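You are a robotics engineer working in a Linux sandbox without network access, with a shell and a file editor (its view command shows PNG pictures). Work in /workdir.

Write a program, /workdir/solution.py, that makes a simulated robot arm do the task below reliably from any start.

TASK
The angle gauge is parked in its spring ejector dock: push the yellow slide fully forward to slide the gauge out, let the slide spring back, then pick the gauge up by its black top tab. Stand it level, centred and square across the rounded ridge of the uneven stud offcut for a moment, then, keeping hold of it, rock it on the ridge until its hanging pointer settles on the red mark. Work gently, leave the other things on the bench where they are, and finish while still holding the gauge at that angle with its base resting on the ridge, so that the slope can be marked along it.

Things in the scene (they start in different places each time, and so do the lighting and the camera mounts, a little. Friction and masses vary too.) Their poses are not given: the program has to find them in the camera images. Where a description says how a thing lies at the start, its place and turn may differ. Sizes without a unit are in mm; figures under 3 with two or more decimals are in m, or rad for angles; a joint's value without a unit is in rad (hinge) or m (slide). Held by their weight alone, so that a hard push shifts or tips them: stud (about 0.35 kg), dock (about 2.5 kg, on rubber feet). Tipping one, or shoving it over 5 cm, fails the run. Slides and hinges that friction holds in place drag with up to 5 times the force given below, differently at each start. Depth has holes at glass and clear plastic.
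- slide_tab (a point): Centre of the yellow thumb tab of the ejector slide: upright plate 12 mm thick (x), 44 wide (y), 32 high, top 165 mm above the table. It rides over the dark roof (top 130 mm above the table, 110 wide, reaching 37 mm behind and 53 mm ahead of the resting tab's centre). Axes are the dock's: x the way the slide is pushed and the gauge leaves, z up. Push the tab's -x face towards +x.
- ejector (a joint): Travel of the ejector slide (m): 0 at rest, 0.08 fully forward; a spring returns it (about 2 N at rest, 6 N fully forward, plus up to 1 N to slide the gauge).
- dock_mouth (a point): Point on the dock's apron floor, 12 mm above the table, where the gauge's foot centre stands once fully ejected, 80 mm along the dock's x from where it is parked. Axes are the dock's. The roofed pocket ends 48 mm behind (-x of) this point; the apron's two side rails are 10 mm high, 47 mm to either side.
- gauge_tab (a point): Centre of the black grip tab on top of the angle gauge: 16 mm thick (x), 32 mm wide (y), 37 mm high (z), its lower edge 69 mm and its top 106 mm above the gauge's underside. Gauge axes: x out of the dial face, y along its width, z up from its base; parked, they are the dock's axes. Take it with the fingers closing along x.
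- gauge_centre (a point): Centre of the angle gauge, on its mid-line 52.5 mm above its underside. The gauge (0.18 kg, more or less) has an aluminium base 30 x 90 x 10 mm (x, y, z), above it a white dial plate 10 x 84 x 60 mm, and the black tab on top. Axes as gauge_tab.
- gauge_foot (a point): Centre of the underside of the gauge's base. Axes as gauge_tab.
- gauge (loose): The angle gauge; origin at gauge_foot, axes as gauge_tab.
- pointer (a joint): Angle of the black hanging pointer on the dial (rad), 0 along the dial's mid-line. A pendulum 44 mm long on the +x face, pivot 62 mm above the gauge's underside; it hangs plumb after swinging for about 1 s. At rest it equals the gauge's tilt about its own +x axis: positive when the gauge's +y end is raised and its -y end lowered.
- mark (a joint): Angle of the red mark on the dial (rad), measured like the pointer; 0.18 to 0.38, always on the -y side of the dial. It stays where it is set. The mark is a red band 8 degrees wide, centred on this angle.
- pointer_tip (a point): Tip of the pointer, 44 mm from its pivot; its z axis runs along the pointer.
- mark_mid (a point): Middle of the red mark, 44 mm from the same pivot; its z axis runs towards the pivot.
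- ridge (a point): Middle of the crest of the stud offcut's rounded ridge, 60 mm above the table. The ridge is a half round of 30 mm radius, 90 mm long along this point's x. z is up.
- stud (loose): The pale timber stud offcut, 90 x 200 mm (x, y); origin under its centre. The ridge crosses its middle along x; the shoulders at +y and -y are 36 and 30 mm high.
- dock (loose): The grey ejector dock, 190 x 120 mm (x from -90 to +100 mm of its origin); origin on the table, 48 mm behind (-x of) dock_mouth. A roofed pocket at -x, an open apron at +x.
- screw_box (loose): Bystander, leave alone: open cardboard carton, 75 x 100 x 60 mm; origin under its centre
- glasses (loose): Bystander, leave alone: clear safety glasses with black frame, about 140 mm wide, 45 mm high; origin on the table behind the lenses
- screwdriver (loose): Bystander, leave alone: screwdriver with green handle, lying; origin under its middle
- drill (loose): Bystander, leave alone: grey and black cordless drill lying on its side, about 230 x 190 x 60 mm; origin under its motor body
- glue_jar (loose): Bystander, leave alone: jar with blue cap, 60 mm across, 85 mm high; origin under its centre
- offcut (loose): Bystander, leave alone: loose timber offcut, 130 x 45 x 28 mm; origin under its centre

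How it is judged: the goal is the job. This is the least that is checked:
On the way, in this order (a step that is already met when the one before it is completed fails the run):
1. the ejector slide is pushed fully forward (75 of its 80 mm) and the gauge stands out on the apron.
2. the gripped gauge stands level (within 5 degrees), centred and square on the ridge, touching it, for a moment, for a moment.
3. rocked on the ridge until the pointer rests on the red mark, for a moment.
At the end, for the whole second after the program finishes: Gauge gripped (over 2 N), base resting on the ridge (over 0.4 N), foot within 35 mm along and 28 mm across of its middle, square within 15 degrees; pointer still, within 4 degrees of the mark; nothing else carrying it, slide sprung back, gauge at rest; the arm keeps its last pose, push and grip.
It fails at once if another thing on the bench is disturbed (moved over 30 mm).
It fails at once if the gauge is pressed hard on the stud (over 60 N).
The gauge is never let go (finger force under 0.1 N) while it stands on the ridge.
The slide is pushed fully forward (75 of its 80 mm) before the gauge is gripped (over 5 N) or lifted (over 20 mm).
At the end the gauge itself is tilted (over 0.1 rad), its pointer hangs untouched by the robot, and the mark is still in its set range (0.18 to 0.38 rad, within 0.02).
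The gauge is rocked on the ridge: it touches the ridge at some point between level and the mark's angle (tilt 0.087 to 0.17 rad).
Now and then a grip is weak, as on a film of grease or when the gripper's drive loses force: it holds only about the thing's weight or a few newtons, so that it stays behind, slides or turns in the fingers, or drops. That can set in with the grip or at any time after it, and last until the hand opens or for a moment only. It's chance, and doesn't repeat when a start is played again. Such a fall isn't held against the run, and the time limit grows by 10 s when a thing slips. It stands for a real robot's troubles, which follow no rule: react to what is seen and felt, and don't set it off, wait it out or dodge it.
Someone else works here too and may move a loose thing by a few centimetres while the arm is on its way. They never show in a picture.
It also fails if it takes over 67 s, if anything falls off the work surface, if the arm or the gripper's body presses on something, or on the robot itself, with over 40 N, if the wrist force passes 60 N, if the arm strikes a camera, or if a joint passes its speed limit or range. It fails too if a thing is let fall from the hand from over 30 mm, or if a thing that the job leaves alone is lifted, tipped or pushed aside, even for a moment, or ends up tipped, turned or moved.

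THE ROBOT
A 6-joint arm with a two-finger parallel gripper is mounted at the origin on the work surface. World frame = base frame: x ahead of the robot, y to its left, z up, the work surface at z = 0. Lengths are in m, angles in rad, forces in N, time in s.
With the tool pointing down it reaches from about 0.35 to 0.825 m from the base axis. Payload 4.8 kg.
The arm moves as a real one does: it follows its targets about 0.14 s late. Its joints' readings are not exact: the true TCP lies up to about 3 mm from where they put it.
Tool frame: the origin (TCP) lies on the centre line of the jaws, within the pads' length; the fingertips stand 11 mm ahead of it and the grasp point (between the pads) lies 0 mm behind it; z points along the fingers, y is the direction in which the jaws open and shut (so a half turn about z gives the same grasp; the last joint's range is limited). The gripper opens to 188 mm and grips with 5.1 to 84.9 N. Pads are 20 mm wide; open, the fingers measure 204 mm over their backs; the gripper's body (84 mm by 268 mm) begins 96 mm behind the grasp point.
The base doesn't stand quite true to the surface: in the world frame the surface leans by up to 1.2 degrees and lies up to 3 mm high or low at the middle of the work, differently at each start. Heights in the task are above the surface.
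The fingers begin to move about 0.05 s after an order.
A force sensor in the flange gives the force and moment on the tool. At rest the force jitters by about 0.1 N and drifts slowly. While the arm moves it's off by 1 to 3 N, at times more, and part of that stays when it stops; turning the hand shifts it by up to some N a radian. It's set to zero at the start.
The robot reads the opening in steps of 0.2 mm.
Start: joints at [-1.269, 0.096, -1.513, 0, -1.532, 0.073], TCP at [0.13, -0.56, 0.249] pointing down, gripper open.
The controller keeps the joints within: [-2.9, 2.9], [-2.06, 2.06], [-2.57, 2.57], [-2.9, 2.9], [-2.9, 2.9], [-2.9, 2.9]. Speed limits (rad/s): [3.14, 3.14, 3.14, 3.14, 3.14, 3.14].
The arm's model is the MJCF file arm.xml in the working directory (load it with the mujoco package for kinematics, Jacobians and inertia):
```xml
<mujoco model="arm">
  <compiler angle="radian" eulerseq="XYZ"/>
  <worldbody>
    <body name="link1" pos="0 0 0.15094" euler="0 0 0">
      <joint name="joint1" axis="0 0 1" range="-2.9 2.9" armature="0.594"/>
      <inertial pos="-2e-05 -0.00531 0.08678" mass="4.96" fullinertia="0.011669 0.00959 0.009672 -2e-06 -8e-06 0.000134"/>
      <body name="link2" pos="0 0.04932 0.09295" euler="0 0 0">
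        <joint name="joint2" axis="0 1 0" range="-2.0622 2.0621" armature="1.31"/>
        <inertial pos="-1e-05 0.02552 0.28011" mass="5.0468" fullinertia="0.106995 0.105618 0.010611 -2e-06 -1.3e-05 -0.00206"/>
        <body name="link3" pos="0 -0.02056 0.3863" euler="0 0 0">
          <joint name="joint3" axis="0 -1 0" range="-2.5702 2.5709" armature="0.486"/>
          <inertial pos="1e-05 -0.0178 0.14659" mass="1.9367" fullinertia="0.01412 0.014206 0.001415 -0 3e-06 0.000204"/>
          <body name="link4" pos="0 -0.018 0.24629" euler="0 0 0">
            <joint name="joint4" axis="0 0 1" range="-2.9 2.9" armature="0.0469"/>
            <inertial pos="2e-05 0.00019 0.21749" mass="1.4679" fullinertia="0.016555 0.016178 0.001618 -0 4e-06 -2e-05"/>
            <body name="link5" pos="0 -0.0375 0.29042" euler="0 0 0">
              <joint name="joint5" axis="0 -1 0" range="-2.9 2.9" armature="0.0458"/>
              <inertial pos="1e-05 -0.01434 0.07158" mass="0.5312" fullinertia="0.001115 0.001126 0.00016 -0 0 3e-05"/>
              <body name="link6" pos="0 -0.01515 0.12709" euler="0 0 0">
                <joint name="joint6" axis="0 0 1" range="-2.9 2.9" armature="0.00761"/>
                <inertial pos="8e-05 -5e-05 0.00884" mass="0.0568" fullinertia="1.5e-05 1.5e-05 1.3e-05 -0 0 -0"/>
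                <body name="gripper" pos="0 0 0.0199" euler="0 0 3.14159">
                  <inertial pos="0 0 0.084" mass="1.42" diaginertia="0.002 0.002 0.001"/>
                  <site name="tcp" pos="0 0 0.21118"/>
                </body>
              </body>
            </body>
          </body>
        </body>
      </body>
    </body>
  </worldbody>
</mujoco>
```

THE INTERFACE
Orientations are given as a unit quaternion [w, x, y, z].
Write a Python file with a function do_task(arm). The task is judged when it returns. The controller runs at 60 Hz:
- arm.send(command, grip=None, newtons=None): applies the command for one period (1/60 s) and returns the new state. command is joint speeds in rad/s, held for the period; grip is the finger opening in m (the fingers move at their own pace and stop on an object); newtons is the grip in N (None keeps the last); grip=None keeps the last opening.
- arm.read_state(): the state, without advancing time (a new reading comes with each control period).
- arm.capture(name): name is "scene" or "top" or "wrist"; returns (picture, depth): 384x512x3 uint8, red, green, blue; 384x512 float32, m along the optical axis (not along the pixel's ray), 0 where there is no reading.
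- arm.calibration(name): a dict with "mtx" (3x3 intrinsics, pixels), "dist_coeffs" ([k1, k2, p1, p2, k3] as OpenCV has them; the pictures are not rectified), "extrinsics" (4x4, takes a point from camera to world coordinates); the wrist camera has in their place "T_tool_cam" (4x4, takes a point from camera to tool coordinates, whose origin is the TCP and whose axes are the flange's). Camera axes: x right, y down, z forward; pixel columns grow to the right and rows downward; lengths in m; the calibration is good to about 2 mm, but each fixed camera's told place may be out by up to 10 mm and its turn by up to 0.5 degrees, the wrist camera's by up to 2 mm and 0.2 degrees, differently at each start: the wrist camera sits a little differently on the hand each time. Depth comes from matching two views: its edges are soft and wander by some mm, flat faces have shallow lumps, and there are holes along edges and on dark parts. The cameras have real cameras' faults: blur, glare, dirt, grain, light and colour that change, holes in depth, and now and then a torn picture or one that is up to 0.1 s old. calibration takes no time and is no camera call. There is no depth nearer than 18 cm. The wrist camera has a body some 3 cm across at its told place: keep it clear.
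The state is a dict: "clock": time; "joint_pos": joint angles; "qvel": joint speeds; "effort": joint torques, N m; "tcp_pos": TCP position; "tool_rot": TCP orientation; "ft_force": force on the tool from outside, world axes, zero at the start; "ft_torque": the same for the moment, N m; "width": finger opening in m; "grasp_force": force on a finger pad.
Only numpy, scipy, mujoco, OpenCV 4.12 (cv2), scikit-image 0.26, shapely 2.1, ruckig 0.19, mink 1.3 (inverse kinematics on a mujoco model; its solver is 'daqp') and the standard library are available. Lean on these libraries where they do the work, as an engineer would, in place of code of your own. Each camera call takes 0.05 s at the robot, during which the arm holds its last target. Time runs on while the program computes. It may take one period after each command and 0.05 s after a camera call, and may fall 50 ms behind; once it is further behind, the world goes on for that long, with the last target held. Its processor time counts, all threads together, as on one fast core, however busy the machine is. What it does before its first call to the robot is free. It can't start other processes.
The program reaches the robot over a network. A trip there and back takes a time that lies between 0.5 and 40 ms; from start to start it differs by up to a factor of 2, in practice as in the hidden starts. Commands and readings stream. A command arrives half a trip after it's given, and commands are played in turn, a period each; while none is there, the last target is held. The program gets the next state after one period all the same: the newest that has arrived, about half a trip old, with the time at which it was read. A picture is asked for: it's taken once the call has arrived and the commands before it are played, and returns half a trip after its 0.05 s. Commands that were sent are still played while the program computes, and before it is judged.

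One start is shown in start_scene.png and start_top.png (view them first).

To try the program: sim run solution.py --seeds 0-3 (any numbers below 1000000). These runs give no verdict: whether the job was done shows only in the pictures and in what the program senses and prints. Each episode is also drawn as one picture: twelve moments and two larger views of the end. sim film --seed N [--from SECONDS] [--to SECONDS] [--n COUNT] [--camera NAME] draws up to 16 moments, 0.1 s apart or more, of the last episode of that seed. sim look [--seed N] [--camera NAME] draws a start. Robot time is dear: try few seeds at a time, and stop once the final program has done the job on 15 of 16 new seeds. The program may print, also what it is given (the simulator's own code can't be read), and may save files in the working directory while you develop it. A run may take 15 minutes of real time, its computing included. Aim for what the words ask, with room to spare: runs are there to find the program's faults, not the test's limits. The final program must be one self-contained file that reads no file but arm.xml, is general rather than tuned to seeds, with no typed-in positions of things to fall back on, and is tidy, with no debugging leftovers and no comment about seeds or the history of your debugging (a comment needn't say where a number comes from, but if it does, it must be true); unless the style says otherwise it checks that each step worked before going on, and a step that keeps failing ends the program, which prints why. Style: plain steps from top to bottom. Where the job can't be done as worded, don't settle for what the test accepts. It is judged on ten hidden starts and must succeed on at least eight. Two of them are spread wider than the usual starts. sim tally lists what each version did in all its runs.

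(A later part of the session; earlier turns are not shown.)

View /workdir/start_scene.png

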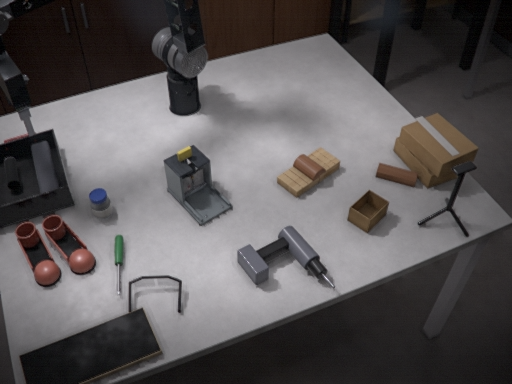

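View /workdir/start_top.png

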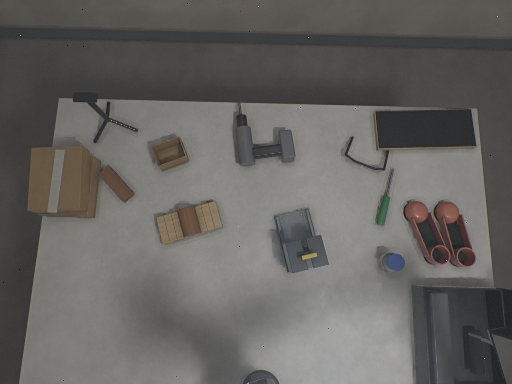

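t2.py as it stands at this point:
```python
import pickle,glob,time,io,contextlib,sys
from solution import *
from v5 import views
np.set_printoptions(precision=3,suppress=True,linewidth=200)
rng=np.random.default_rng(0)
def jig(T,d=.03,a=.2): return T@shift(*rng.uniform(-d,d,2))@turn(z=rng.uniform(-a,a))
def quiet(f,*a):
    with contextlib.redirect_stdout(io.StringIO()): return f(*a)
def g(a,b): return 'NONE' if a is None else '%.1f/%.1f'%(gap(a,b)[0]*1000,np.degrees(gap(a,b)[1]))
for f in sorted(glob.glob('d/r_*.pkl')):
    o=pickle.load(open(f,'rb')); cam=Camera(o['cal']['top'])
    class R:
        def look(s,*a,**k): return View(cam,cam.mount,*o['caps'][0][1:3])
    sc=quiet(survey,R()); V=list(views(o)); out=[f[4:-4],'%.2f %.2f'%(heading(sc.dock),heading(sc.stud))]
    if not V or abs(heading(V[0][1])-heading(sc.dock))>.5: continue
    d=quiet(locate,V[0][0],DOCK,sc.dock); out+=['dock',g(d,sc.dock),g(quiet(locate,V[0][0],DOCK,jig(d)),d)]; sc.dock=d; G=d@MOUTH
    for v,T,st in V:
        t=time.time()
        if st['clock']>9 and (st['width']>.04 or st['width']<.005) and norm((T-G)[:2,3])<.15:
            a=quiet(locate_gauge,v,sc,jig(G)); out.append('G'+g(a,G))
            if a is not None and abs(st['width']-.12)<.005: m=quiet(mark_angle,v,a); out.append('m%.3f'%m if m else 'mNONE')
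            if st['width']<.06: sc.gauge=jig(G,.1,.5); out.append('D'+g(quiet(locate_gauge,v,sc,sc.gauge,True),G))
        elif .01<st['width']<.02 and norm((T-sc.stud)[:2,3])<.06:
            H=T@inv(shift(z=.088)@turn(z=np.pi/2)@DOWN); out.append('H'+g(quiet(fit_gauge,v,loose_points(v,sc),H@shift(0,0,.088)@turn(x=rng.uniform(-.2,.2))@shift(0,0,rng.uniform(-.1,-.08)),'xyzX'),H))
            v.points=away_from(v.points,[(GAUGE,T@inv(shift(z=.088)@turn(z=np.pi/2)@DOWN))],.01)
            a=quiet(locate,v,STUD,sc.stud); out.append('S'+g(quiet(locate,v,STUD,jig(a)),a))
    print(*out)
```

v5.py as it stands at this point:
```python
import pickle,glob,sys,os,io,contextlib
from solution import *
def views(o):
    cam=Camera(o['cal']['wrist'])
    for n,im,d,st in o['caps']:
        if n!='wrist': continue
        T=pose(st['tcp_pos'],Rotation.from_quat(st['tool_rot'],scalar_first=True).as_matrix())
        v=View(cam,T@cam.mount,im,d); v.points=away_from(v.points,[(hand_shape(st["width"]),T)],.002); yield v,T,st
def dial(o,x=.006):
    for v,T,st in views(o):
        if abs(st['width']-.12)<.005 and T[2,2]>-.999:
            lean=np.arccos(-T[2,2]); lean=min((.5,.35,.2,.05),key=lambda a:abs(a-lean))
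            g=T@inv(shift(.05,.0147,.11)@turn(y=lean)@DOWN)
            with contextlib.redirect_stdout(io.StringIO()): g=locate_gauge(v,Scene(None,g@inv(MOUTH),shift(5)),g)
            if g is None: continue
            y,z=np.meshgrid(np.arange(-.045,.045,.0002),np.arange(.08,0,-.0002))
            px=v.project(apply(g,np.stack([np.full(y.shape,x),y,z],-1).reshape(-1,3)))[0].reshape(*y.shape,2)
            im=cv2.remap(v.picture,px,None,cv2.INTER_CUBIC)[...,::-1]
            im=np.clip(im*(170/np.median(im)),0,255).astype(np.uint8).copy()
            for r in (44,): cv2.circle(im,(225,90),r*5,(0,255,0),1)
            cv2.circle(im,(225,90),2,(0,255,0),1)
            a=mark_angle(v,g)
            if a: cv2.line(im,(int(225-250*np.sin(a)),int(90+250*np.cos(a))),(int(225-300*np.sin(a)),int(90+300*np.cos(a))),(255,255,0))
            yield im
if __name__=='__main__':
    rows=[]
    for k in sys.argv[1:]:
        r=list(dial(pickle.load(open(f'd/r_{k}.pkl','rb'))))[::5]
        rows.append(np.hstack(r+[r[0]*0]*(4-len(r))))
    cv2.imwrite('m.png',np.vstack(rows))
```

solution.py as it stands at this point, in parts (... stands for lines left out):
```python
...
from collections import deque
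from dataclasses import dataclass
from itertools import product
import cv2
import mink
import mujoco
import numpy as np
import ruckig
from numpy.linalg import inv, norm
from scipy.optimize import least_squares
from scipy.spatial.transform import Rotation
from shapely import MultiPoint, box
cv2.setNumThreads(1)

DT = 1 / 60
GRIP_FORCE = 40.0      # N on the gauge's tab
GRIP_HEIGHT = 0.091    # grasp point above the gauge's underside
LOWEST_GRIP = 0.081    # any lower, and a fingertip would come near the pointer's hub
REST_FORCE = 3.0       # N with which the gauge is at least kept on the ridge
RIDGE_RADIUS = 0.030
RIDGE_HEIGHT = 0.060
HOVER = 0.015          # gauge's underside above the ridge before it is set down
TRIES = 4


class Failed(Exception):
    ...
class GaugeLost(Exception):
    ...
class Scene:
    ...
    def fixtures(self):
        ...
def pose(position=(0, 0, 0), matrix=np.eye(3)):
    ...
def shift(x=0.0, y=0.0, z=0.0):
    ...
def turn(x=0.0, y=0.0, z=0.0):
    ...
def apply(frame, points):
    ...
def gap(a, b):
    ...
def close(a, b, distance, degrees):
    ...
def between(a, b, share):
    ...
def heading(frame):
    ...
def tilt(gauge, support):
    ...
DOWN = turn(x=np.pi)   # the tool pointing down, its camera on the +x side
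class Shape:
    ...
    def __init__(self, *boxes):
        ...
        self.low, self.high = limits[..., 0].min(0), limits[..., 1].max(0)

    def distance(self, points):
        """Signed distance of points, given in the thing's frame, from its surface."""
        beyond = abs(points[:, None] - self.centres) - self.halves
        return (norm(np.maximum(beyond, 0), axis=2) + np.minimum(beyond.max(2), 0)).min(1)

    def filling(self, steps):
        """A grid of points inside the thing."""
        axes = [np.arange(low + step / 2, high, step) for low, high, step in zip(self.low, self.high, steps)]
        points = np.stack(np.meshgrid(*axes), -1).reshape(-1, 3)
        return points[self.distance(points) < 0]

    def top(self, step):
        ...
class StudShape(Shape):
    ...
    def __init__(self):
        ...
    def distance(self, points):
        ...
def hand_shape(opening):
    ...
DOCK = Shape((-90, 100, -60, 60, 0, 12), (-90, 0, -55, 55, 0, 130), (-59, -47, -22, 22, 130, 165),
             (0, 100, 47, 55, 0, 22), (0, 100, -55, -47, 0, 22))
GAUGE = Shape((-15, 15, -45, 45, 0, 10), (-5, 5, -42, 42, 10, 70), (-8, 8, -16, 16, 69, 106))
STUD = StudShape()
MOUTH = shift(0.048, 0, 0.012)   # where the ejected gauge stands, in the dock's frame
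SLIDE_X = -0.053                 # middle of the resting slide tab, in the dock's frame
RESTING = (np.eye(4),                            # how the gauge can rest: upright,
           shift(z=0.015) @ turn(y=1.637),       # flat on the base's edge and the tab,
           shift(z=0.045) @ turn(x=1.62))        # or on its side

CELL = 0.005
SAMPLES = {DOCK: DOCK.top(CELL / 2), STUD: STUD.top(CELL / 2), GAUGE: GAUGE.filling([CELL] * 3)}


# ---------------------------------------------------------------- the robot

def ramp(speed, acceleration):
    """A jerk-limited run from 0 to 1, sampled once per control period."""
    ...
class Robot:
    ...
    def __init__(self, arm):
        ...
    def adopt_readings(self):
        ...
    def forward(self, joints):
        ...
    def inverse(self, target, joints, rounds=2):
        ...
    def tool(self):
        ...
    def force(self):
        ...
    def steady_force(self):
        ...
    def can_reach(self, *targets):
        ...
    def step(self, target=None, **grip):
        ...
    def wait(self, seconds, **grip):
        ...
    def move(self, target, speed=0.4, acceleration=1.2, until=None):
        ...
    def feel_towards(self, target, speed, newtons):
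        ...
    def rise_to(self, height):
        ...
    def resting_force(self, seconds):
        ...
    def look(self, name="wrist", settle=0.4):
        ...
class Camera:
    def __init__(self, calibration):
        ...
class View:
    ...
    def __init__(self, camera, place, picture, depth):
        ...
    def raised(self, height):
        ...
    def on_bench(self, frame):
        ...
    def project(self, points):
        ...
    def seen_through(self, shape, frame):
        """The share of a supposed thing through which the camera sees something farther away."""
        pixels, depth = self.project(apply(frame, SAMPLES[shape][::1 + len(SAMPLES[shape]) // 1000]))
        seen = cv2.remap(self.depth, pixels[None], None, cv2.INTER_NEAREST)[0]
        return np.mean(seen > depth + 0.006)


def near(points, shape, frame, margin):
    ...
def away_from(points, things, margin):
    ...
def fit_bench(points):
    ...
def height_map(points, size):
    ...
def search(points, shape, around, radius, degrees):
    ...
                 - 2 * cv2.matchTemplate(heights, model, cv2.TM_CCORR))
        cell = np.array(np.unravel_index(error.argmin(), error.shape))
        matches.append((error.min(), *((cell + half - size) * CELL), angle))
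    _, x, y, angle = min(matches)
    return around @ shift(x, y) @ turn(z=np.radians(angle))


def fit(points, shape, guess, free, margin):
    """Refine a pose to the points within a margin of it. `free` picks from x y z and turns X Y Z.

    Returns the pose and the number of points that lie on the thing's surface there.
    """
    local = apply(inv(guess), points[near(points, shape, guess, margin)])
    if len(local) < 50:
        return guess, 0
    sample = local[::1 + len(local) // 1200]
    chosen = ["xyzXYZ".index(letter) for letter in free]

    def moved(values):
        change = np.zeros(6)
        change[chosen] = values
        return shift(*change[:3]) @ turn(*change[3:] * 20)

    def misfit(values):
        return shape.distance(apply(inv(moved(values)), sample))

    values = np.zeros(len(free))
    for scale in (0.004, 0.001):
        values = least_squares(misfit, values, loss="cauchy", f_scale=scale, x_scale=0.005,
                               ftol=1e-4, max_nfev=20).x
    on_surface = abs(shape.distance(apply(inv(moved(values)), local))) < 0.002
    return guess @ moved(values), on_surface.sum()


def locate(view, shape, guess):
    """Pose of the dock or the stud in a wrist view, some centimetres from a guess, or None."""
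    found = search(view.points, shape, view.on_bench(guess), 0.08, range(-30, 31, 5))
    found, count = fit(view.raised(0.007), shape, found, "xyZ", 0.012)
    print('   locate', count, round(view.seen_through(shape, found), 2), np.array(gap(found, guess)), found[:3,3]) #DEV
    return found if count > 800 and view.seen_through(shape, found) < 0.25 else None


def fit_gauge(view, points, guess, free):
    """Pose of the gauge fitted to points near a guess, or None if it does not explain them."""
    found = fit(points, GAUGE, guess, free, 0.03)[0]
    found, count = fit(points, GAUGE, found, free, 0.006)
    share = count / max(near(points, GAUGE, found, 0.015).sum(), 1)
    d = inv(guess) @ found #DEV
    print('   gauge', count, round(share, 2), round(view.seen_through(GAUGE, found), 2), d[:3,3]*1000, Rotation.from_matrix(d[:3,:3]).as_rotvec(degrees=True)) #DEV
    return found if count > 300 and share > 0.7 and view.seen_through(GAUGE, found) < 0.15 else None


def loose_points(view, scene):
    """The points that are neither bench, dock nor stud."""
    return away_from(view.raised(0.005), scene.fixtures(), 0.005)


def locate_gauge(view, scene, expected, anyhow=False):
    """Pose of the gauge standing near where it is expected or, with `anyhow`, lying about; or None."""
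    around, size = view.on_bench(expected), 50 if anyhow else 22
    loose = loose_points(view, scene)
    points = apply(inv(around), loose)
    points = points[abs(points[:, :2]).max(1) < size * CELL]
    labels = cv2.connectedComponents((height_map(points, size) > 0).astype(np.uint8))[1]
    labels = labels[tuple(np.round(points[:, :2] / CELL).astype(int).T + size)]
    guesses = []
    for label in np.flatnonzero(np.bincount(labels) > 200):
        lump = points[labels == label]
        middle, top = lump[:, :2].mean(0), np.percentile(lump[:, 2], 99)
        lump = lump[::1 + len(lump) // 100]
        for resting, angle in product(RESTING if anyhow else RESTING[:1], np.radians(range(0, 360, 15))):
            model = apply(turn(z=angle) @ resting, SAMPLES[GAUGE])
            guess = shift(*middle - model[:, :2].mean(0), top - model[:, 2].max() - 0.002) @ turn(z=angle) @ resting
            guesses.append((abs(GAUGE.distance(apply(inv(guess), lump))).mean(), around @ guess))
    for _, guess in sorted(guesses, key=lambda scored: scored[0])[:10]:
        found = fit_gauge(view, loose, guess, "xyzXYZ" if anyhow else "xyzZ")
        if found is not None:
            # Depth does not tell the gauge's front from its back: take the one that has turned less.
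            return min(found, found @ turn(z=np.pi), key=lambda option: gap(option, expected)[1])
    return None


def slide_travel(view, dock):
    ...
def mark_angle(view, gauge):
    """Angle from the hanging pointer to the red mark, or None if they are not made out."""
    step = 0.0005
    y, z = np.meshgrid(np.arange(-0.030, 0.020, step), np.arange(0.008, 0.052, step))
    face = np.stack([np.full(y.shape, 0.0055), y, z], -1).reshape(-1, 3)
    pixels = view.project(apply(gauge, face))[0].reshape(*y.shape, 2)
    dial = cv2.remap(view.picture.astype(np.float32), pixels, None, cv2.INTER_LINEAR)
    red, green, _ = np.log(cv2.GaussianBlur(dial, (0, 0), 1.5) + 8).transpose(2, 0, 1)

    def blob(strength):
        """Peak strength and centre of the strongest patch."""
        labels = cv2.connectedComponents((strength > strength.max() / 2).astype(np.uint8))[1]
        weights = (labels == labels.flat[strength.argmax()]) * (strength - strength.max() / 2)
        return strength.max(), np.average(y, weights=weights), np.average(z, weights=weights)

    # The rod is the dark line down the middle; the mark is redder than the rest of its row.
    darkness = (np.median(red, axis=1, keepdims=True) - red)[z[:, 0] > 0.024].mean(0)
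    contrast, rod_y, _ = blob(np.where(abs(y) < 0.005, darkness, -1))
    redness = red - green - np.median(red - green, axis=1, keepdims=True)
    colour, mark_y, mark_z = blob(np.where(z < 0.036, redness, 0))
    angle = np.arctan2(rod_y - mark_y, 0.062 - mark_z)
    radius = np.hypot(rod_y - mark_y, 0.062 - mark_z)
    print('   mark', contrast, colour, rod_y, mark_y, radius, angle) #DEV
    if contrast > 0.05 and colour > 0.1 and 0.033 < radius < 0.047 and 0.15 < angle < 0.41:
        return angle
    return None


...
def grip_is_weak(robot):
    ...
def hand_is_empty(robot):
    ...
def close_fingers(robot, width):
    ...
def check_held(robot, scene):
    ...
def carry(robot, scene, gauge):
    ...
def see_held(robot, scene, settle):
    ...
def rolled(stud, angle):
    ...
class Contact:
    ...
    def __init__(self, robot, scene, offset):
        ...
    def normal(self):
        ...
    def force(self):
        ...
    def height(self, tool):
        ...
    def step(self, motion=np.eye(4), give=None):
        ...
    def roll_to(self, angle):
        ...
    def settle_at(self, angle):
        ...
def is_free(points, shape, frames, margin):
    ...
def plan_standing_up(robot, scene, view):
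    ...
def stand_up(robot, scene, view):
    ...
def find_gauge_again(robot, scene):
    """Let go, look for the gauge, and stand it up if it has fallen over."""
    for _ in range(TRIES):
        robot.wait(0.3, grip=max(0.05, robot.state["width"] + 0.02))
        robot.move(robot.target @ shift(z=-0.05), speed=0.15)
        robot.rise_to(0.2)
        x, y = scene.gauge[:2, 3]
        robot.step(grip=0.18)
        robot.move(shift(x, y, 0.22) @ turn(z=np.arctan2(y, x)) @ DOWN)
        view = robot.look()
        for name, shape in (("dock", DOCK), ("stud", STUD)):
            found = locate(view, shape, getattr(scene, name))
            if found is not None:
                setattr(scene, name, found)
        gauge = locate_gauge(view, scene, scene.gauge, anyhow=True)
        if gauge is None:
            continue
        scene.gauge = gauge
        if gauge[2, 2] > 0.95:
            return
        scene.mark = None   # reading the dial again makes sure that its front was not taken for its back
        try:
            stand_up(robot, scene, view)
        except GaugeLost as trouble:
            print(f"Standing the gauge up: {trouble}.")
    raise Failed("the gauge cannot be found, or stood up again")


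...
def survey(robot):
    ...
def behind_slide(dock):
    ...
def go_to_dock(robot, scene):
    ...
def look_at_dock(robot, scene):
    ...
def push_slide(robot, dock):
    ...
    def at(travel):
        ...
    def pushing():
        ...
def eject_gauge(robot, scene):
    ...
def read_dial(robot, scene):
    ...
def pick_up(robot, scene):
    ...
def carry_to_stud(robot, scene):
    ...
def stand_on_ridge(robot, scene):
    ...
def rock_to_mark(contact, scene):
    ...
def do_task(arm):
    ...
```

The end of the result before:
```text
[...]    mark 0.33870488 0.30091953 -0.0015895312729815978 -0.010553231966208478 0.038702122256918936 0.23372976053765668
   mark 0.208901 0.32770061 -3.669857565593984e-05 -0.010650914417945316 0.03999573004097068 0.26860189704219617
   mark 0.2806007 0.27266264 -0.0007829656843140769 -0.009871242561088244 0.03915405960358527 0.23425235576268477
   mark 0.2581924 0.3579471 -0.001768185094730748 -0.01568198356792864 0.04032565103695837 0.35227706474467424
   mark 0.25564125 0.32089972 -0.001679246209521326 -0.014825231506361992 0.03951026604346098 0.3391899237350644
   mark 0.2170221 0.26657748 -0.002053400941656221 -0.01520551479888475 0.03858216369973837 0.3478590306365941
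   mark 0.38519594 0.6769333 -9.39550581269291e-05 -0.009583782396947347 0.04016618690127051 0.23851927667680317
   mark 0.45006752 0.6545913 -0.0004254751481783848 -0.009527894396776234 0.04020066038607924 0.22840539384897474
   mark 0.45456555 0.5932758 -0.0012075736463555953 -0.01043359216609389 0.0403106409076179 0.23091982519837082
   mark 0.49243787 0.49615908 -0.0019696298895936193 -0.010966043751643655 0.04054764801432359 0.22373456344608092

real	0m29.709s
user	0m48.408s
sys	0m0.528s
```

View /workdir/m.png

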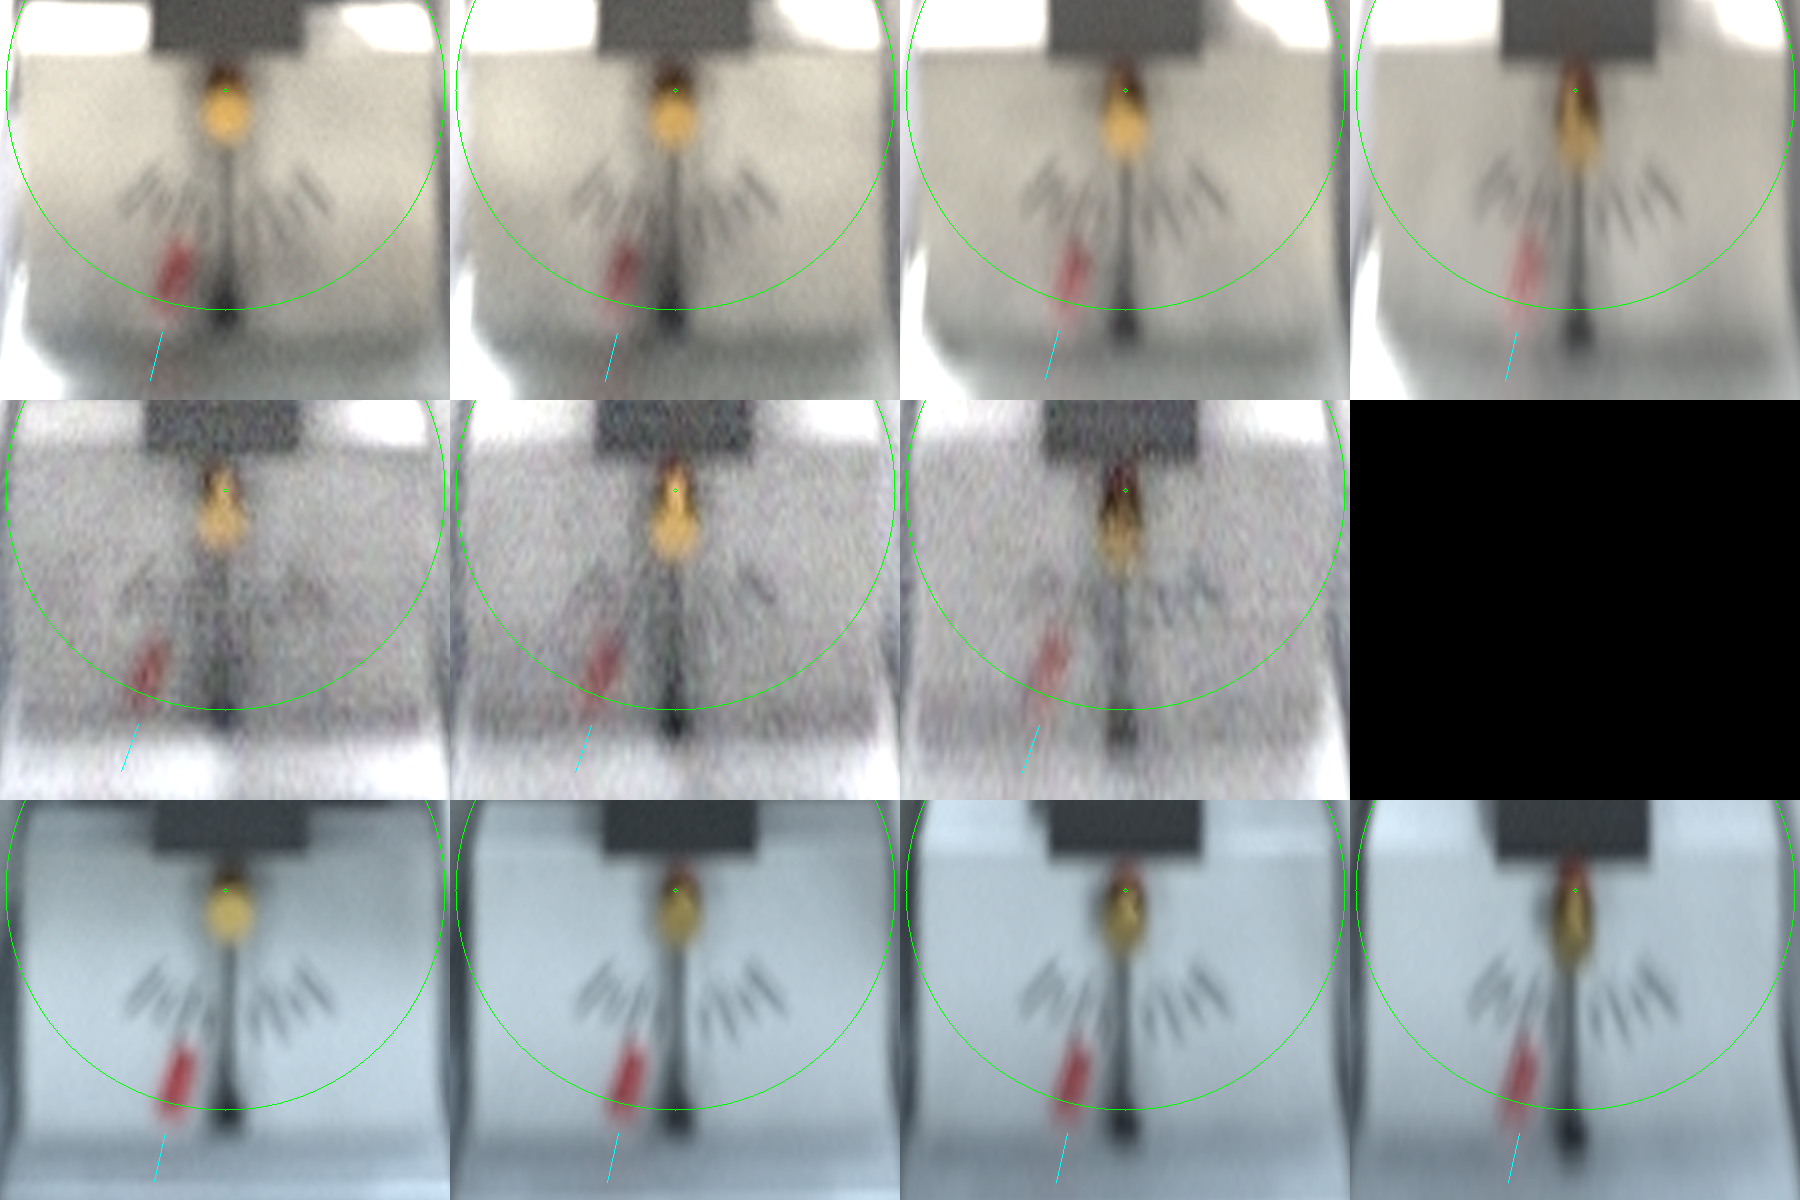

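```bash
cd /workdir; cat > t3.py <<'E'
exec(open('t2.py').read().split("for f in sorted")[0])
import solution
for k,ts in (('0.3725_0.0146',(17.1,19.5,26.0,30.3)),('0.3402_-0.0077',None)):
    o=pickle.load(open(f'd/r_{k}.pkl','rb')); cam=Camera(o['cal']['top'])
    class R:
        def look(s,*a,**k): return View(cam,cam.mount,*o['caps'][0][1:3])
    sc=quiet(survey,R()); V=list(views(o)); sc.dock=quiet(locate,V[0][0],DOCK,sc.dock); G=sc.dock@MOUTH
    for i,(v,T,st) in enumerate(V):
        if ts and round(st['clock'],1) in ts:
            print(st['clock'])
            if st['width']>.03: locate_gauge(v,sc,G)
            else: H=T@inv(shift(z=.088)@turn(z=np.pi/2)@DOWN); fit_gauge(v,loose_points(v,sc),H,'xyzX')
        if not ts and i in (15,19):
            for _ in range(3): a=locate_gauge(v,sc,jig(G)); print(None if a is None else (inv(G)@a)[:3,3])
E
python t3.py
```

```text
17.0667
   gauge 1070 0.87 0.03 [ 1.61   6.898 -2.697] [0.    0.    0.193]
19.4833
   gauge 1461 0.87 0.0 [-0.557  1.577  0.555] [-0.161  0.    -0.   ]
25.9583
   gauge 1388 0.66 0.0 [-0.336 -7.396  0.668] [-5.34 -0.   -0.  ]
30.275
   gauge 1227 0.69 0.0 [-0.662 -7.371  2.99 ] [-5.496  0.    -0.   ]
   gauge 2448 0.76 0.07 [-5.993  0.448  2.844] [-0.    -0.    10.354]
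[-0.001  0.     0.011]
   gauge 1644 0.51 0.19 [-1.82   4.789  2.929] [ 0.    -0.    -0.164]
   gauge 1644 0.51 0.19 [ 1.82  -4.789  2.929] [-0.     0.    -0.164]
   gauge 2448 0.76 0.07 [ 5.924 -0.999  2.844] [-0.    -0.     5.377]
[-0.001  0.     0.011]
   gauge 1641 0.51 0.18 [ 1.338 -5.218  2.594] [ 0.    -0.    -7.001]
   gauge 1641 0.51 0.18 [-1.338  5.218  2.594] [ 0.    -0.    -7.001]
   gauge 2450 0.76 0.07 [-5.902  0.117  2.475] [-0.     0.    13.816]
[-0.001  0.     0.011]
   gauge 2599 0.94 0.0 [ 5.529 -0.087 -2.354] [-0.    -0.    11.415]
[-0.001  0.001  0.001]
   gauge 2599 0.94 0.0 [-5.388 -1.192 -2.299] [-0.    -0.     9.675]
[-0.001 -0.     0.001]
   gauge 2600 0.94 0.0 [-5.626 -0.163 -2.325] [ 0.    -0.    14.034]
[-0.001  0.001  0.001]
```

```bash
cd /workdir; python - <<'E'
s=open('solution.py').read()
def rep(a,b):
    global s
    assert a in s,a
    s=s.replace(a,b)
def block(a,b,new):
    global s
    i=s.index(a); j=s.index(b,i) if b else len(s); s=s[:i]+new+s[j:]
rep('''    def filling(self, steps):''','''    def distance_seen_from(self, eye, points):
        """Distance of points from the faces that are turned towards an eye."""
        offsets, towards = points[:, None] - self.centres, eye - self.centres
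        beyond = np.maximum(abs(offsets) - self.halves, 0) ** 2
        squares = beyond.sum(2, keepdims=True) - beyond + (offsets - np.sign(towards) * self.halves) ** 2
        return np.sqrt(abs(squares[:, abs(towards) > self.halves].min(1)))

    def filling(self, steps):''')
block("def fit(points","def locate(",'''def fit(points, shape, guess, free, margin, eye=None):
    """Refine a pose to the points within a margin of it. `free` picks from x y z and turns X Y Z.

    Given the camera's place as `eye`, only faces turned to it count, which a thin thing needs.
    Returns the pose and the number of points that lie on the thing's surface there.
    """
    points = points[near(points, shape, guess, margin)]
    if len(points) < 50:
        return guess, 0

    def moved(values):
        change = np.zeros(6)
        change[["xyzXYZ".index(letter) for letter in free]] = values
        return guess @ shift(*change[:3]) @ turn(*change[3:] * 20)

    def misfit(values, some):
        back = inv(moved(values))
        if eye is None:
            return shape.distance(apply(back, some))
        return shape.distance_seen_from(apply(back, eye), apply(back, some))

    values = np.zeros(len(free))
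    for scale in (0.004, 0.001):
        values = least_squares(misfit, values, args=(points[::1 + len(points) // 1000],), loss="cauchy",
                               f_scale=scale, x_scale=0.005, ftol=1e-4, max_nfev=20).x
    return moved(values), (abs(misfit(values, points)) < 0.002).sum()


''')
block("def fit_gauge","def loose_points",'''def fit_gauge(view, points, guess, free):
    """Pose of the gauge fitted to points near a guess, or None if the view does not bear it out."""
    found = fit(points, GAUGE, guess, free, 0.03, view.place[:3, 3])[0]
    found, count = fit(points, GAUGE, found, free, 0.006, view.place[:3, 3])
    d = inv(guess) @ found #DEV
    print('   gauge', count, round(view.seen_through(GAUGE, found), 2), d[:3,3]*1000, Rotation.from_matrix(d[:3,:3]).as_rotvec(degrees=True)) #DEV
    return found if count > 400 and view.seen_through(GAUGE, found) < 0.1 else None


''')
rep('''        if found is not None:
            # Depth does''','''        if found is not None: print('   share', near(loose, GAUGE, found, 0.003).sum() / near(loose, GAUGE, found, 0.02).sum()) #DEV
        if found is not None and near(loose, GAUGE, found, 0.003).sum() > 0.8 * near(loose, GAUGE, found, 0.02).sum():
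            # Depth does''')
rep("np.radians(range(0, 360, 15))):","np.radians(range(0, 360 if anyhow else 180, 15))):")
block('''    """Angle from the hanging''',"    face = ",'''    """Angle of the red mark about the pointer's hub, or None if they are not made out."""
    y, z = np.meshgrid(np.arange(-0.030, 0.030, 0.0005), np.arange(0.008, 0.066, 0.0005))
''')
rep("red, green, _ = np.log","red, green, blue = np.log")
block('''    def blob(strength)''',"\n\n# ------",'''    def patch(colour, where):
        """Contrast and centre of the patch that stands out most from its rows of the dial."""
        strength = np.where(where, colour - np.median(colour, axis=1, keepdims=True), 0)
        labels = cv2.connectedComponents((strength >= strength.max() / 2).astype(np.uint8))[1]
        weights = (labels == labels.flat[strength.argmax()]) * (strength - strength.max() / 2) + 1e-12
        return strength.max(), np.average(y, weights=weights), np.average(z, weights=weights)

    brassiness, hub_y, _ = patch(green - blue, (z > 0.042) & (abs(y) < 0.01))
    redness, mark_y, mark_z = patch(red - green, (z < 0.036) & (y < 0))
    angle = np.arctan2(hub_y - mark_y, PIVOT_HEIGHT - mark_z)
    radius = np.hypot(hub_y - mark_y, PIVOT_HEIGHT - mark_z)
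    print('   mark', np.array([brassiness, redness, hub_y * 1000, mark_y * 1000, radius * 1000, angle])) #DEV
    if min(brassiness, redness) > 0.1 and 0.034 < radius < 0.047 and 0.15 < angle < 0.41:
        return angle
    return None
''')
rep("RIDGE_RADIUS = 0.030","PIVOT_HEIGHT = 0.062   # the pointer's pivot above the gauge's underside\nRIDGE_RADIUS = 0.030")
open('solution.py','w').write(s)
E
export OMP_NUM_THREADS=1 OPENBLAS_NUM_THREADS=1; time python t2.py;  python v5.py 0.3985_0.0312 0.4111_0.0050 0.3402_-0.0077 | awk 'NR%5==1'
```

```text
0.3402_-0.0077 -0.17 0.21 dock 8.1/1.1 0.6/0.5 G1.7/0.2 D2.6/0.7 G1.9/0.4 m0.261 G2.0/0.3 m0.262 G1.9/0.4 m0.261 G2.0/0.3 m0.261 G2.0/0.3 m0.261 G1.7/0.4 m0.259 G1.7/0.6 m0.258 G1.7/0.4 m0.257 G1.7/0.5 m0.257 G1.6/0.4 m0.258 G1.5/0.1 m0.256 G1.5/0.3 m0.254 G1.6/0.4 m0.255 G1.4/0.5 m0.256 G1.6/0.1 m0.256 G1.8/0.2 m0.256 G1.5/0.4 m0.254 G1.5/0.2 m0.255 G1.6/0.2 m0.254 G1.7/0.4 m0.253
0.3585_0.0151 0.00 -0.21 dock 11.2/3.0 0.4/0.4 G1.9/0.1 D1.4/0.2 G2.6/0.2 m0.289 G2.2/0.1 m0.287 G2.2/0.2 m0.289 GNONE DNONE H1.3/0.1 S0.5/0.3 H1.5/0.2 S0.1/0.0 H1.1/0.0 S0.3/0.0 H1.2/0.0 S0.7/0.3
0.3664_0.0214 -0.17 0.31 dock 13.9/1.4 0.6/0.7 G2.5/0.9 DNONE G1.4/0.4 m0.257 G1.3/0.4 m0.258 G1.3/0.1 m0.258 GNONE DNONE H0.9/0.4 S0.1/0.0 H0.5/0.3 S0.5/0.1 H0.6/0.3 S0.3/0.1 H0.5/0.2 S0.2/0.0 H1.1/0.4 S0.2/0.1
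0.3684_0.0131 -0.17 -0.21 dock 5.8/4.1 0.2/0.0 G1.5/0.5 D1.7/0.7 G1.7/0.4 m0.246 G2.0/0.5 m0.245 G1.8/0.4 m0.247 G2.9/0.4 D195.2/130.9 H3.6/1.8 S1.7/0.4 H1.2/0.3 S0.1/0.0 H0.8/0.0 S0.9/0.2 H1.2/0.1 S1.1/0.4
0.3725_0.0146 -0.17 -0.21 dock 8.6/4.4 0.5/0.3 G1.3/0.2 D1.5/0.6 G3.1/0.1 m0.334 G3.2/0.2 m0.334 G3.2/0.1 m0.333 GNONE D2.0/0.8 H5.7/4.2 S0.1/0.0 H7.2/5.1 S0.2/0.2 H11.4/7.6 S0.0/0.1 H8.1/5.5 S0.2/0.1 H8.0/5.3 S0.8/0.4 H3.9/2.8 S0.1/0.0 H8.0/5.5 S0.7/0.0 H7.7/5.2 S0.6/0.2
0.3878_0.0330 0.17 0.31 dock 15.7/0.4 0.1/0.0 G1.6/0.3 D1.5/0.2 G0.7/0.1 m0.340 G0.8/0.0 m0.340 GNONE G1.0/0.1 m0.341 G0.7/0.1 m0.344 G1.3/0.0 m0.345 G1.2/0.2 m0.347 G0.9/0.1 m0.345 G1.0/0.2 m0.342 G1.1/0.2 m0.347
0.3985_0.0312 -0.17 -0.21 dock 12.4/3.3 0.7/0.6 G2.4/0.1 D2.6/0.2 G3.2/0.2 m0.266 G3.2/0.1 m0.264 G3.3/0.1 m0.262 G3.2/0.2 m0.262 G3.3/0.2 m0.261 G3.1/0.3 m0.262 G3.1/0.1 m0.263 G3.3/0.1 m0.263 G3.2/0.2 m0.265 G3.0/0.1 m0.265 G3.0/0.1 m0.266 G3.1/0.1 m0.264 G2.9/0.1 m0.266 G3.0/0.2 m0.267 G2.9/0.0 m0.267 G2.7/0.2 m0.264 G2.6/0.1 m0.263 G2.8/0.0 m0.262 G2.8/0.1 m0.264 G2.7/0.0 m0.267
0.4111_0.0050 0.17 0.31 dock 5.9/1.4 0.5/0.5 G1.9/0.1 D1.8/0.4 G2.5/0.1 m0.372 G2.5/0.3 m0.373 G2.5/0.1 m0.379 G2.6/0.3 m0.371 G2.6/0.4 m0.372 G2.7/0.3 m0.376 G2.5/0.4 m0.381 G2.5/0.4 m0.377 G2.6/0.2 m0.373 G2.5/0.2 m0.373 G2.4/0.5 m0.373 G2.4/0.4 m0.375 G2.5/0.4 m0.372 G2.4/0.5 m0.365 G2.4/0.5 m0.372
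   mark [  0.41878462   0.40801835  -0.68079749 -10.82282778  38.5758492
  3.91288742e+01  2.61530001e-01]
  3.93705544e+01  2.62560468e-01]
  3.95447458e+01  2.65868380e-01]
   mark [  0.376899     0.3030777    0.32304891 -10.15440059  39.83185231
  3.96454542e+01  2.67848062e-01]
   mark [ 3.43448400e-01  2.78400183e-01  1.88817398e-02 -1.02043100e+01
   0.26724631]
   mark [  0.44896102   0.35735273   0.40679194 -14.2152807   39.48211457
   0.37086792]
   mark [  0.37502146   0.25483346  -0.42137716 -14.82382099  39.25494211
  4.04110157e+01  3.72365931e-01]
   mark [  0.3804245    0.26480985  -0.29379392 -14.52463603  39.05828816
   0.37135242]
   0.26098718]
   0.25794653]
   mark [  0.47134805   0.65714097   0.21376415 -10.09724103  40.43485205
   0.25422486]
   mark [  0.45393777   0.59314132  -0.27274385 -10.55877845  40.80265909
   0.25453564]
   0.25423038]

real	0m21.347s
user	0m20.831s
sys	0m0.470s
```

```bash
cd /workdir; export OMP_NUM_THREADS=1 OPENBLAS_NUM_THREADS=1; cat > t3.py <<'E'
exec(open('t2.py').read().split("for f in sorted")[0])
ims=[]
for k in ('0.3725_0.0146','0.3684_0.0131','0.3664_0.0214'):
    o=pickle.load(open(f'd/r_{k}.pkl','rb')); cam=Camera(o['cal']['top'])
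    class R:
        def look(s,*a,**k): return View(cam,cam.mount,*o['caps'][0][1:3])
    sc=quiet(survey,R()); V=list(views(o)); sc.dock=quiet(locate,V[0][0],DOCK,sc.dock); G=sc.dock@MOUTH
    for i,(v,T,st) in enumerate(V):
        if .04<st['width']<.06:
            print(k,st['clock']); t=time.time()
            locate_gauge(v,sc,G); print('any',time.time()-t);t=time.time(); a=locate_gauge(v,sc,G,True); print(time.time()-t)
            L=loose_points(v,sc); im=v.picture[...,::-1].copy()
            for P,c in ((L[near(L,GAUGE,G,.02)],(0,0,255)),(L[near(L,GAUGE,G,.004)],(0,255,0)),(apply(a if a is not None else G,SAMPLES[GAUGE][::5]),(255,0,0))):
                px=v.project(P)[0].round().astype(int).clip(0,(511,383)); im[px[:,1],px[:,0]]=c
            ims.append(cv2.resize(im[50:300,130:512],None,fx=1.7,fy=1.7,interpolation=0))
cv2.imwrite('m.png',np.hstack(ims))
E
python t3.py
```

View /workdir/m.png

```text
0.3725_0.0146 17.0667
   gauge 981 0.02 [-1.876 -6.809 -2.685] [-0.    -0.    -0.024]
   share 0.8963022508038585
any 0.04799079895019531
   gauge 986 0.01 [ 1.212  6.735 -2.748] [-0.055  0.747  0.025]
   share 0.8954983922829582
0.09851717948913574
0.3684_0.0131 17.1333
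   gauge 490 0.42 [-1.303 -5.16  -8.319] [ 0.    -0.    -1.477]
   gauge 490 0.42 [-0.077  5.322 -8.319] [ 0.     0.    13.522]
   gauge 490 0.42 [-2.594 -4.647 -8.319] [ -0.      0.    -16.478]
   gauge 373 0.51 [-2.356  1.614 -8.937] [ 0.    -0.    11.986]
   gauge 490 0.42 [-3.708 -3.818 -8.319] [ -0.      0.    -31.478]
   gauge 490 0.42 [-2.728  4.57  -8.319] [ 0.     0.    43.522]
   gauge 490 0.42 [-4.57  -2.728 -8.319] [  0.      0.    -46.478]
   gauge 380 0.5 [-4.58   2.028 -8.807] [-0.     0.    42.047]
   gauge 490 0.42 [-4.647  2.594 -8.319] [-0.     0.    73.522]
   gauge 490 0.42 [-5.12  -1.452 -8.319] [  0.      0.    -61.478]
any 0.45964550971984863
   gauge 435 0.07 [-0.106  1.211  2.701] [-2.321 -0.479 -2.401]
   share 0.9545454545454546
0.07400751113891602
0.3664_0.0214 17.4167
   gauge 301 0.7 [-9.967 11.172  4.316] [-0.  -0.   3.5]
   gauge 466 0.43 [  0.058  -7.191 -19.332] [-0.    -0.    -1.682]
   gauge 338 0.7 [-5.047 -9.772  5.014] [-0.    -0.    -6.947]
   gauge 309 0.69 [-11.633   5.382   4.186] [ 0.    -0.    18.544]
   gauge 338 0.71 [-7.372 -8.161  5.014] [  0.      0.    -21.877]
   gauge 302 0.7 [-14.099   4.464   4.364] [-0.     0.    33.521]
   gauge 338 0.71 [-9.248 -5.953  5.014] [  0.     0.   -36.92]
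   gauge 308 0.69 [-14.149   1.19    4.262] [ 0.     0.    47.943]
   gauge 338 0.7 [-10.461  -3.392   5.014] [ -0.      0.    -51.861]
   gauge 298 0.69 [-10.55   -5.991   4.033] [ 0.     0.    64.109]
any 0.45021510124206543
   gauge 1308 0.14 [ 4.447 -1.223  1.937] [-5.196 -6.914  1.651]
   gauge 1293 0.11 [ 4.313  0.26  -2.29 ] [-3.177 -5.291 -1.68 ]
   gauge 1307 0.15 [-5.707 -1.332  1.645] [-5.362  7.989  1.619]
   gauge 1293 0.13 [-6.183  0.491  1.478] [-3.303  9.32  -2.077]
   gauge 1298 0.14 [14.314 -1.406  4.629] [ -5.935 -22.06    1.498]
   gauge 1293 0.11 [15.236  0.387  0.281] [ -2.911 -20.287  -1.352]
   gauge 1307 0.13 [-15.867   0.215   5.222] [-4.082 24.447 -2.418]
   gauge 1310 0.14 [-15.385  -1.134   5.011] [-4.852 23.065  1.508]
   gauge 1199 0.25 [ -2.609  -8.616 -12.228] [ -6.107  -3.89  -85.869]
   gauge 1207 0.24 [ -2.185   5.234 -12.502] [  6.      7.022 -84.905]
0.5967140197753906
```

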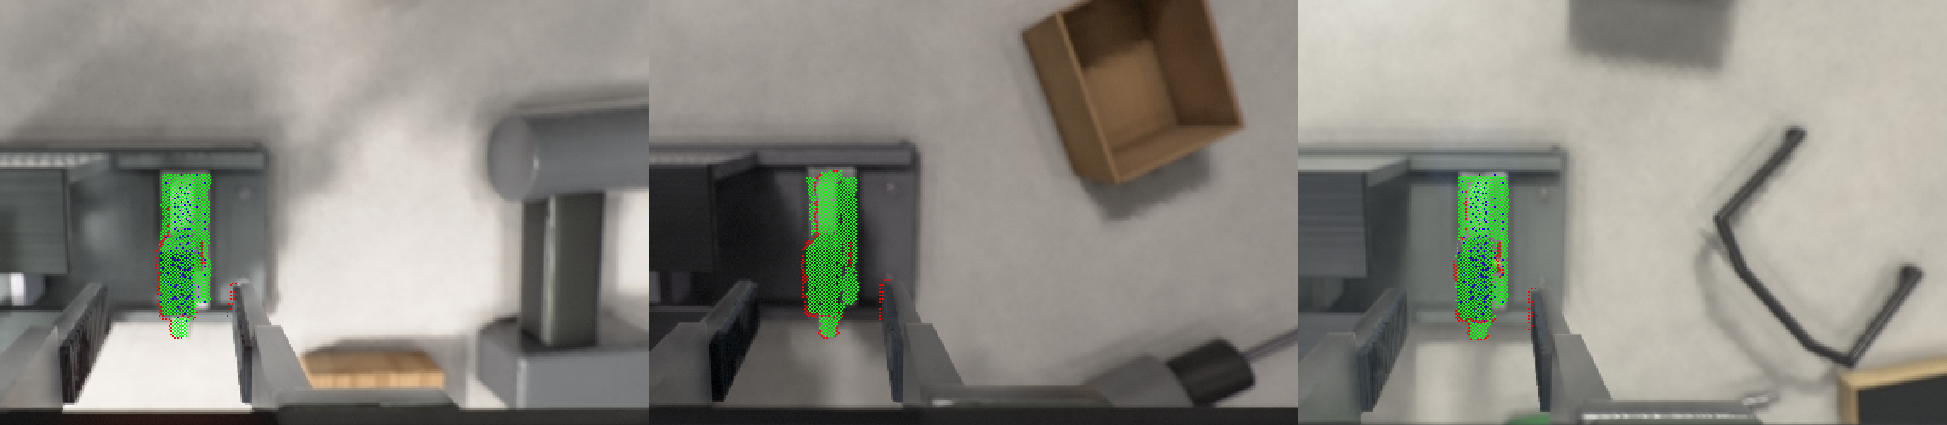

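```bash
cd /workdir; python - <<'E'
s=open('solution.py').read()
def rep(a,b):
    global s
    assert a in s,a
    s=s.replace(a,b)
def block(a,b,new):
    global s
    i=s.index(a); j=s.index(b,i) if b else len(s); s=s[:i]+new+s[j:]
block("    guesses = []\n    for label","    for _, guess in sorted",'''    ways = [turn(z=angle) @ resting for resting in (RESTING if anyhow else RESTING[:1])
            for angle in np.radians(range(0, 360, 15))]
    middles = [apply(way, SAMPLES[GAUGE]).mean(0)[:2] for way in ways]
    guesses = []
    for label in np.flatnonzero(np.bincount(labels) > 300):
        lump = points[labels == label]
        lump = lump[::1 + len(lump) // 100]
        for (way, middle), support in product(zip(ways, middles), SUPPORTS):
            guess = shift(*lump.mean(0)[:2] - middle, support) @ way
            guesses.append((abs(GAUGE.distance(apply(inv(guess), lump))).mean(), around @ guess))
''')
rep("\nCELL = 0.005","SUPPORTS = (0.0, 0.012, 0.033)                   # heights of the bench, the apron and the stud's shoulders\n\nCELL = 0.005")
rep("count > 400 and","count > 550 and")
rep("cv2.INTER_NEAREST)[0]","cv2.INTER_NEAREST, borderValue=9)[0]")
rep("The share of a supposed thing through which the camera sees something farther away.","The share of a supposed thing that lies outside the picture, or has the background seen through it.")
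rep("max_nfev=20","max_nfev=40")
rep('''    found = fit(points, GAUGE, guess, free, 0.03, view.place[:3, 3])[0]
    found, count = fit(points, GAUGE, found, free, 0.006, view.place[:3, 3])
''','''    found = guess
    for margin in (0.03, 0.012, 0.005):
        found, count = fit(points, GAUGE, found, free, margin, view.place[:3, 3])
''')
open('solution.py','w').write(s)
E
export OMP_NUM_THREADS=1 OPENBLAS_NUM_THREADS=1; time python t2.py | sed 's/ m0\.[0-9]*//g'; python t3.py
```

```text
0.3402_-0.0077 -0.17 0.21 dock 8.1/1.1 0.6/0.5 G3.6/0.4 D2.5/0.7 GNONE G2.0/0.4 G1.9/0.3 G1.9/0.3 G1.9/0.3 G1.8/0.3 G1.7/0.5 G1.7/0.4 G1.7/0.4 G1.7/0.4 G1.5/0.1 G1.6/0.3 G1.6/0.4 G1.4/0.4 G1.5/0.3 G1.5/0.2 G1.5/0.4 G1.5/0.2 G1.6/0.2 G1.5/0.3
0.3585_0.0151 0.00 -0.21 dock 11.2/3.0 0.4/0.4 G1.9/0.1 D1.5/0.3 G2.3/0.2 G2.3/0.1 GNONE G2.3/0.3 D2.1/0.5 H1.3/0.1 S0.5/0.3 H1.4/0.2 S0.1/0.0 H1.2/0.0 S0.3/0.0 H1.3/0.1 S0.7/0.3
0.3664_0.0214 -0.17 0.31 dock 13.9/1.4 0.6/0.7 G2.5/0.9 DNONE G1.3/0.3 G1.3/0.4 G1.4/0.1 G1.7/1.1 DNONE H0.9/0.4 S0.1/0.0 H0.5/0.3 S0.5/0.1 H0.6/0.4 S0.3/0.1 H0.5/0.2 S0.2/0.0 H1.1/0.4 S0.2/0.1
0.3684_0.0131 -0.17 -0.21 dock 5.8/4.1 0.2/0.0 G1.6/0.4 DNONE G1.5/0.5 GNONE GNONE G3.1/0.8 D2.8/1.1 H0.8/0.1 S1.7/0.4 H1.1/0.2 S0.1/0.0 H0.8/0.0 S0.9/0.2 H1.1/0.0 S1.1/0.4
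0.3725_0.0146 -0.17 -0.21 dock 8.6/4.4 0.5/0.3 G1.3/0.3 D1.5/0.5 G3.1/0.2 G3.2/0.2 G3.1/0.2 G2.4/0.1 D1.9/1.2 H5.7/4.1 S0.1/0.0 H7.1/5.0 S0.2/0.2 H11.4/7.6 S0.0/0.1 H7.9/5.4 S0.2/0.1 H7.7/5.2 S0.8/0.4 H3.9/2.8 S0.1/0.0 H8.0/5.5 S0.7/0.0 H7.8/5.2 S0.6/0.2
0.3878_0.0330 0.17 0.31 dock 15.7/0.4 0.1/0.0 G1.8/0.2 D2.0/0.3 G0.6/0.1 G1.1/0.1 G0.7/0.1 G0.9/0.1 G0.6/0.1 GNONE G1.1/0.2 G0.8/0.1 G1.0/0.2 GNONE
0.3985_0.0312 -0.17 -0.21 dock 12.4/3.3 0.7/0.6 G2.4/0.1 D2.1/0.1 G3.2/0.2 G3.1/0.1 G3.3/0.2 G3.2/0.1 G3.2/0.1 G3.1/0.2 G3.2/0.1 G3.2/0.1 G3.2/0.1 G3.0/0.1 G3.0/0.2 G3.0/0.1 G3.0/0.0 GNONE G3.2/0.0 G2.8/0.2 G2.6/0.0 G2.8/0.1 G2.8/0.1 G2.8/0.1
0.4111_0.0050 0.17 0.31 dock 5.9/1.4 0.5/0.5 G1.9/0.0 D1.8/0.4 G2.5/0.3 G2.4/0.3 G2.5/0.1 G2.6/0.3 G2.5/0.4 G2.7/0.1 G2.6/0.4 G2.5/0.3 G2.6/0.2 G2.5/0.1 G2.5/0.4 G2.4/0.3 GNONE GNONE G2.4/0.4
0.3725_0.0146 17.0667
   gauge 978 0.02 [1.068 7.35  0.081] [0.    0.    0.096]
   share 0.8971061093247589
any 0.07285952568054199
   gauge 989 0.01 [ 0.127  7.286 -0.005] [-0.07   1.093  0.243]
   share 0.9000805801772764
0.15938806533813477
0.3684_0.0131 17.1333
   gauge 966 0.01 [-1.358  2.363 -0.2  ] [-0.     0.    -0.757]
   share 0.8778135048231511
any 0.07918643951416016
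   gauge 441 0.14 [  0.626 -58.736  13.973] [-3.045 -0.647  2.375]
   gauge 442 0.3 [ -1.187 -86.187  22.273] [-92.685   1.254  -2.575]
   gauge 453 0.55 [ 26.357 -34.807 -40.302] [ -2.22  -15.339  -1.168]
   gauge 442 0.34 [-7.909 -4.203 61.866] [ 86.154 -10.058  14.364]
   gauge 305 0.63 [ 2.419 21.63  -4.8  ] [ -3.02   13.323 -15.56 ]
   gauge 305 0.63 [ -2.419 -21.63   -4.8  ] [  3.02  -13.323 -15.56 ]
   gauge 305 0.63 [-3.262 21.519 -4.8  ] [-4.718 12.775 -0.63 ]
   gauge 305 0.63 [  3.262 -21.519  -4.8  ] [  4.718 -12.775  -0.63 ]
   gauge 373 0.94 [ 9.577 -5.947  5.25 ] [  0.776   1.255 -16.157]
   gauge 373 0.94 [-9.577  5.947  5.25 ] [ -0.776  -1.255 -16.157]
1.4957952499389648
0.3664_0.0214 17.4167
   gauge 984 0.02 [-5.317  5.577 -0.489] [-0.   0.  -0.1]
   share 0.8793375394321766
any 0.11782217025756836
   gauge 1315 0.28 [ 5.817 -5.437 -9.186] [-3.991 -4.363 -4.324]
   gauge 1245 0.35 [ -8.932  -2.012 -15.36 ] [-1.019  6.537  4.103]
   gauge 1627 0.19 [  0.45   -2.421 -24.14 ] [-0.048 -1.873 -6.242]
   gauge 1627 0.19 [ -0.45    2.421 -24.14 ] [ 0.048  1.873 -6.242]
   gauge 1315 0.28 [  5.817 -17.422  -8.596] [-3.991 -4.363 -4.324]
   gauge 1201 0.35 [  5.278   2.739 -13.296] [ 1.701 -8.508  4.939]
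   gauge 1627 0.19 [ -0.45    2.421 -12.14 ] [ 0.048  1.873 -6.242]
   gauge 1627 0.19 [  0.45   -2.421 -12.14 ] [-0.048 -1.873 -6.242]
   gauge 1186 0.34 [  4.964 -10.609 -12.394] [ 0.743 -8.287  5.833]
   gauge 1247 0.35 [ -8.885 -14.291 -14.726] [-1.207  6.522  4.153]
1.517012119293213

real	0m36.167s
user	0m35.656s
sys	0m0.475s
```

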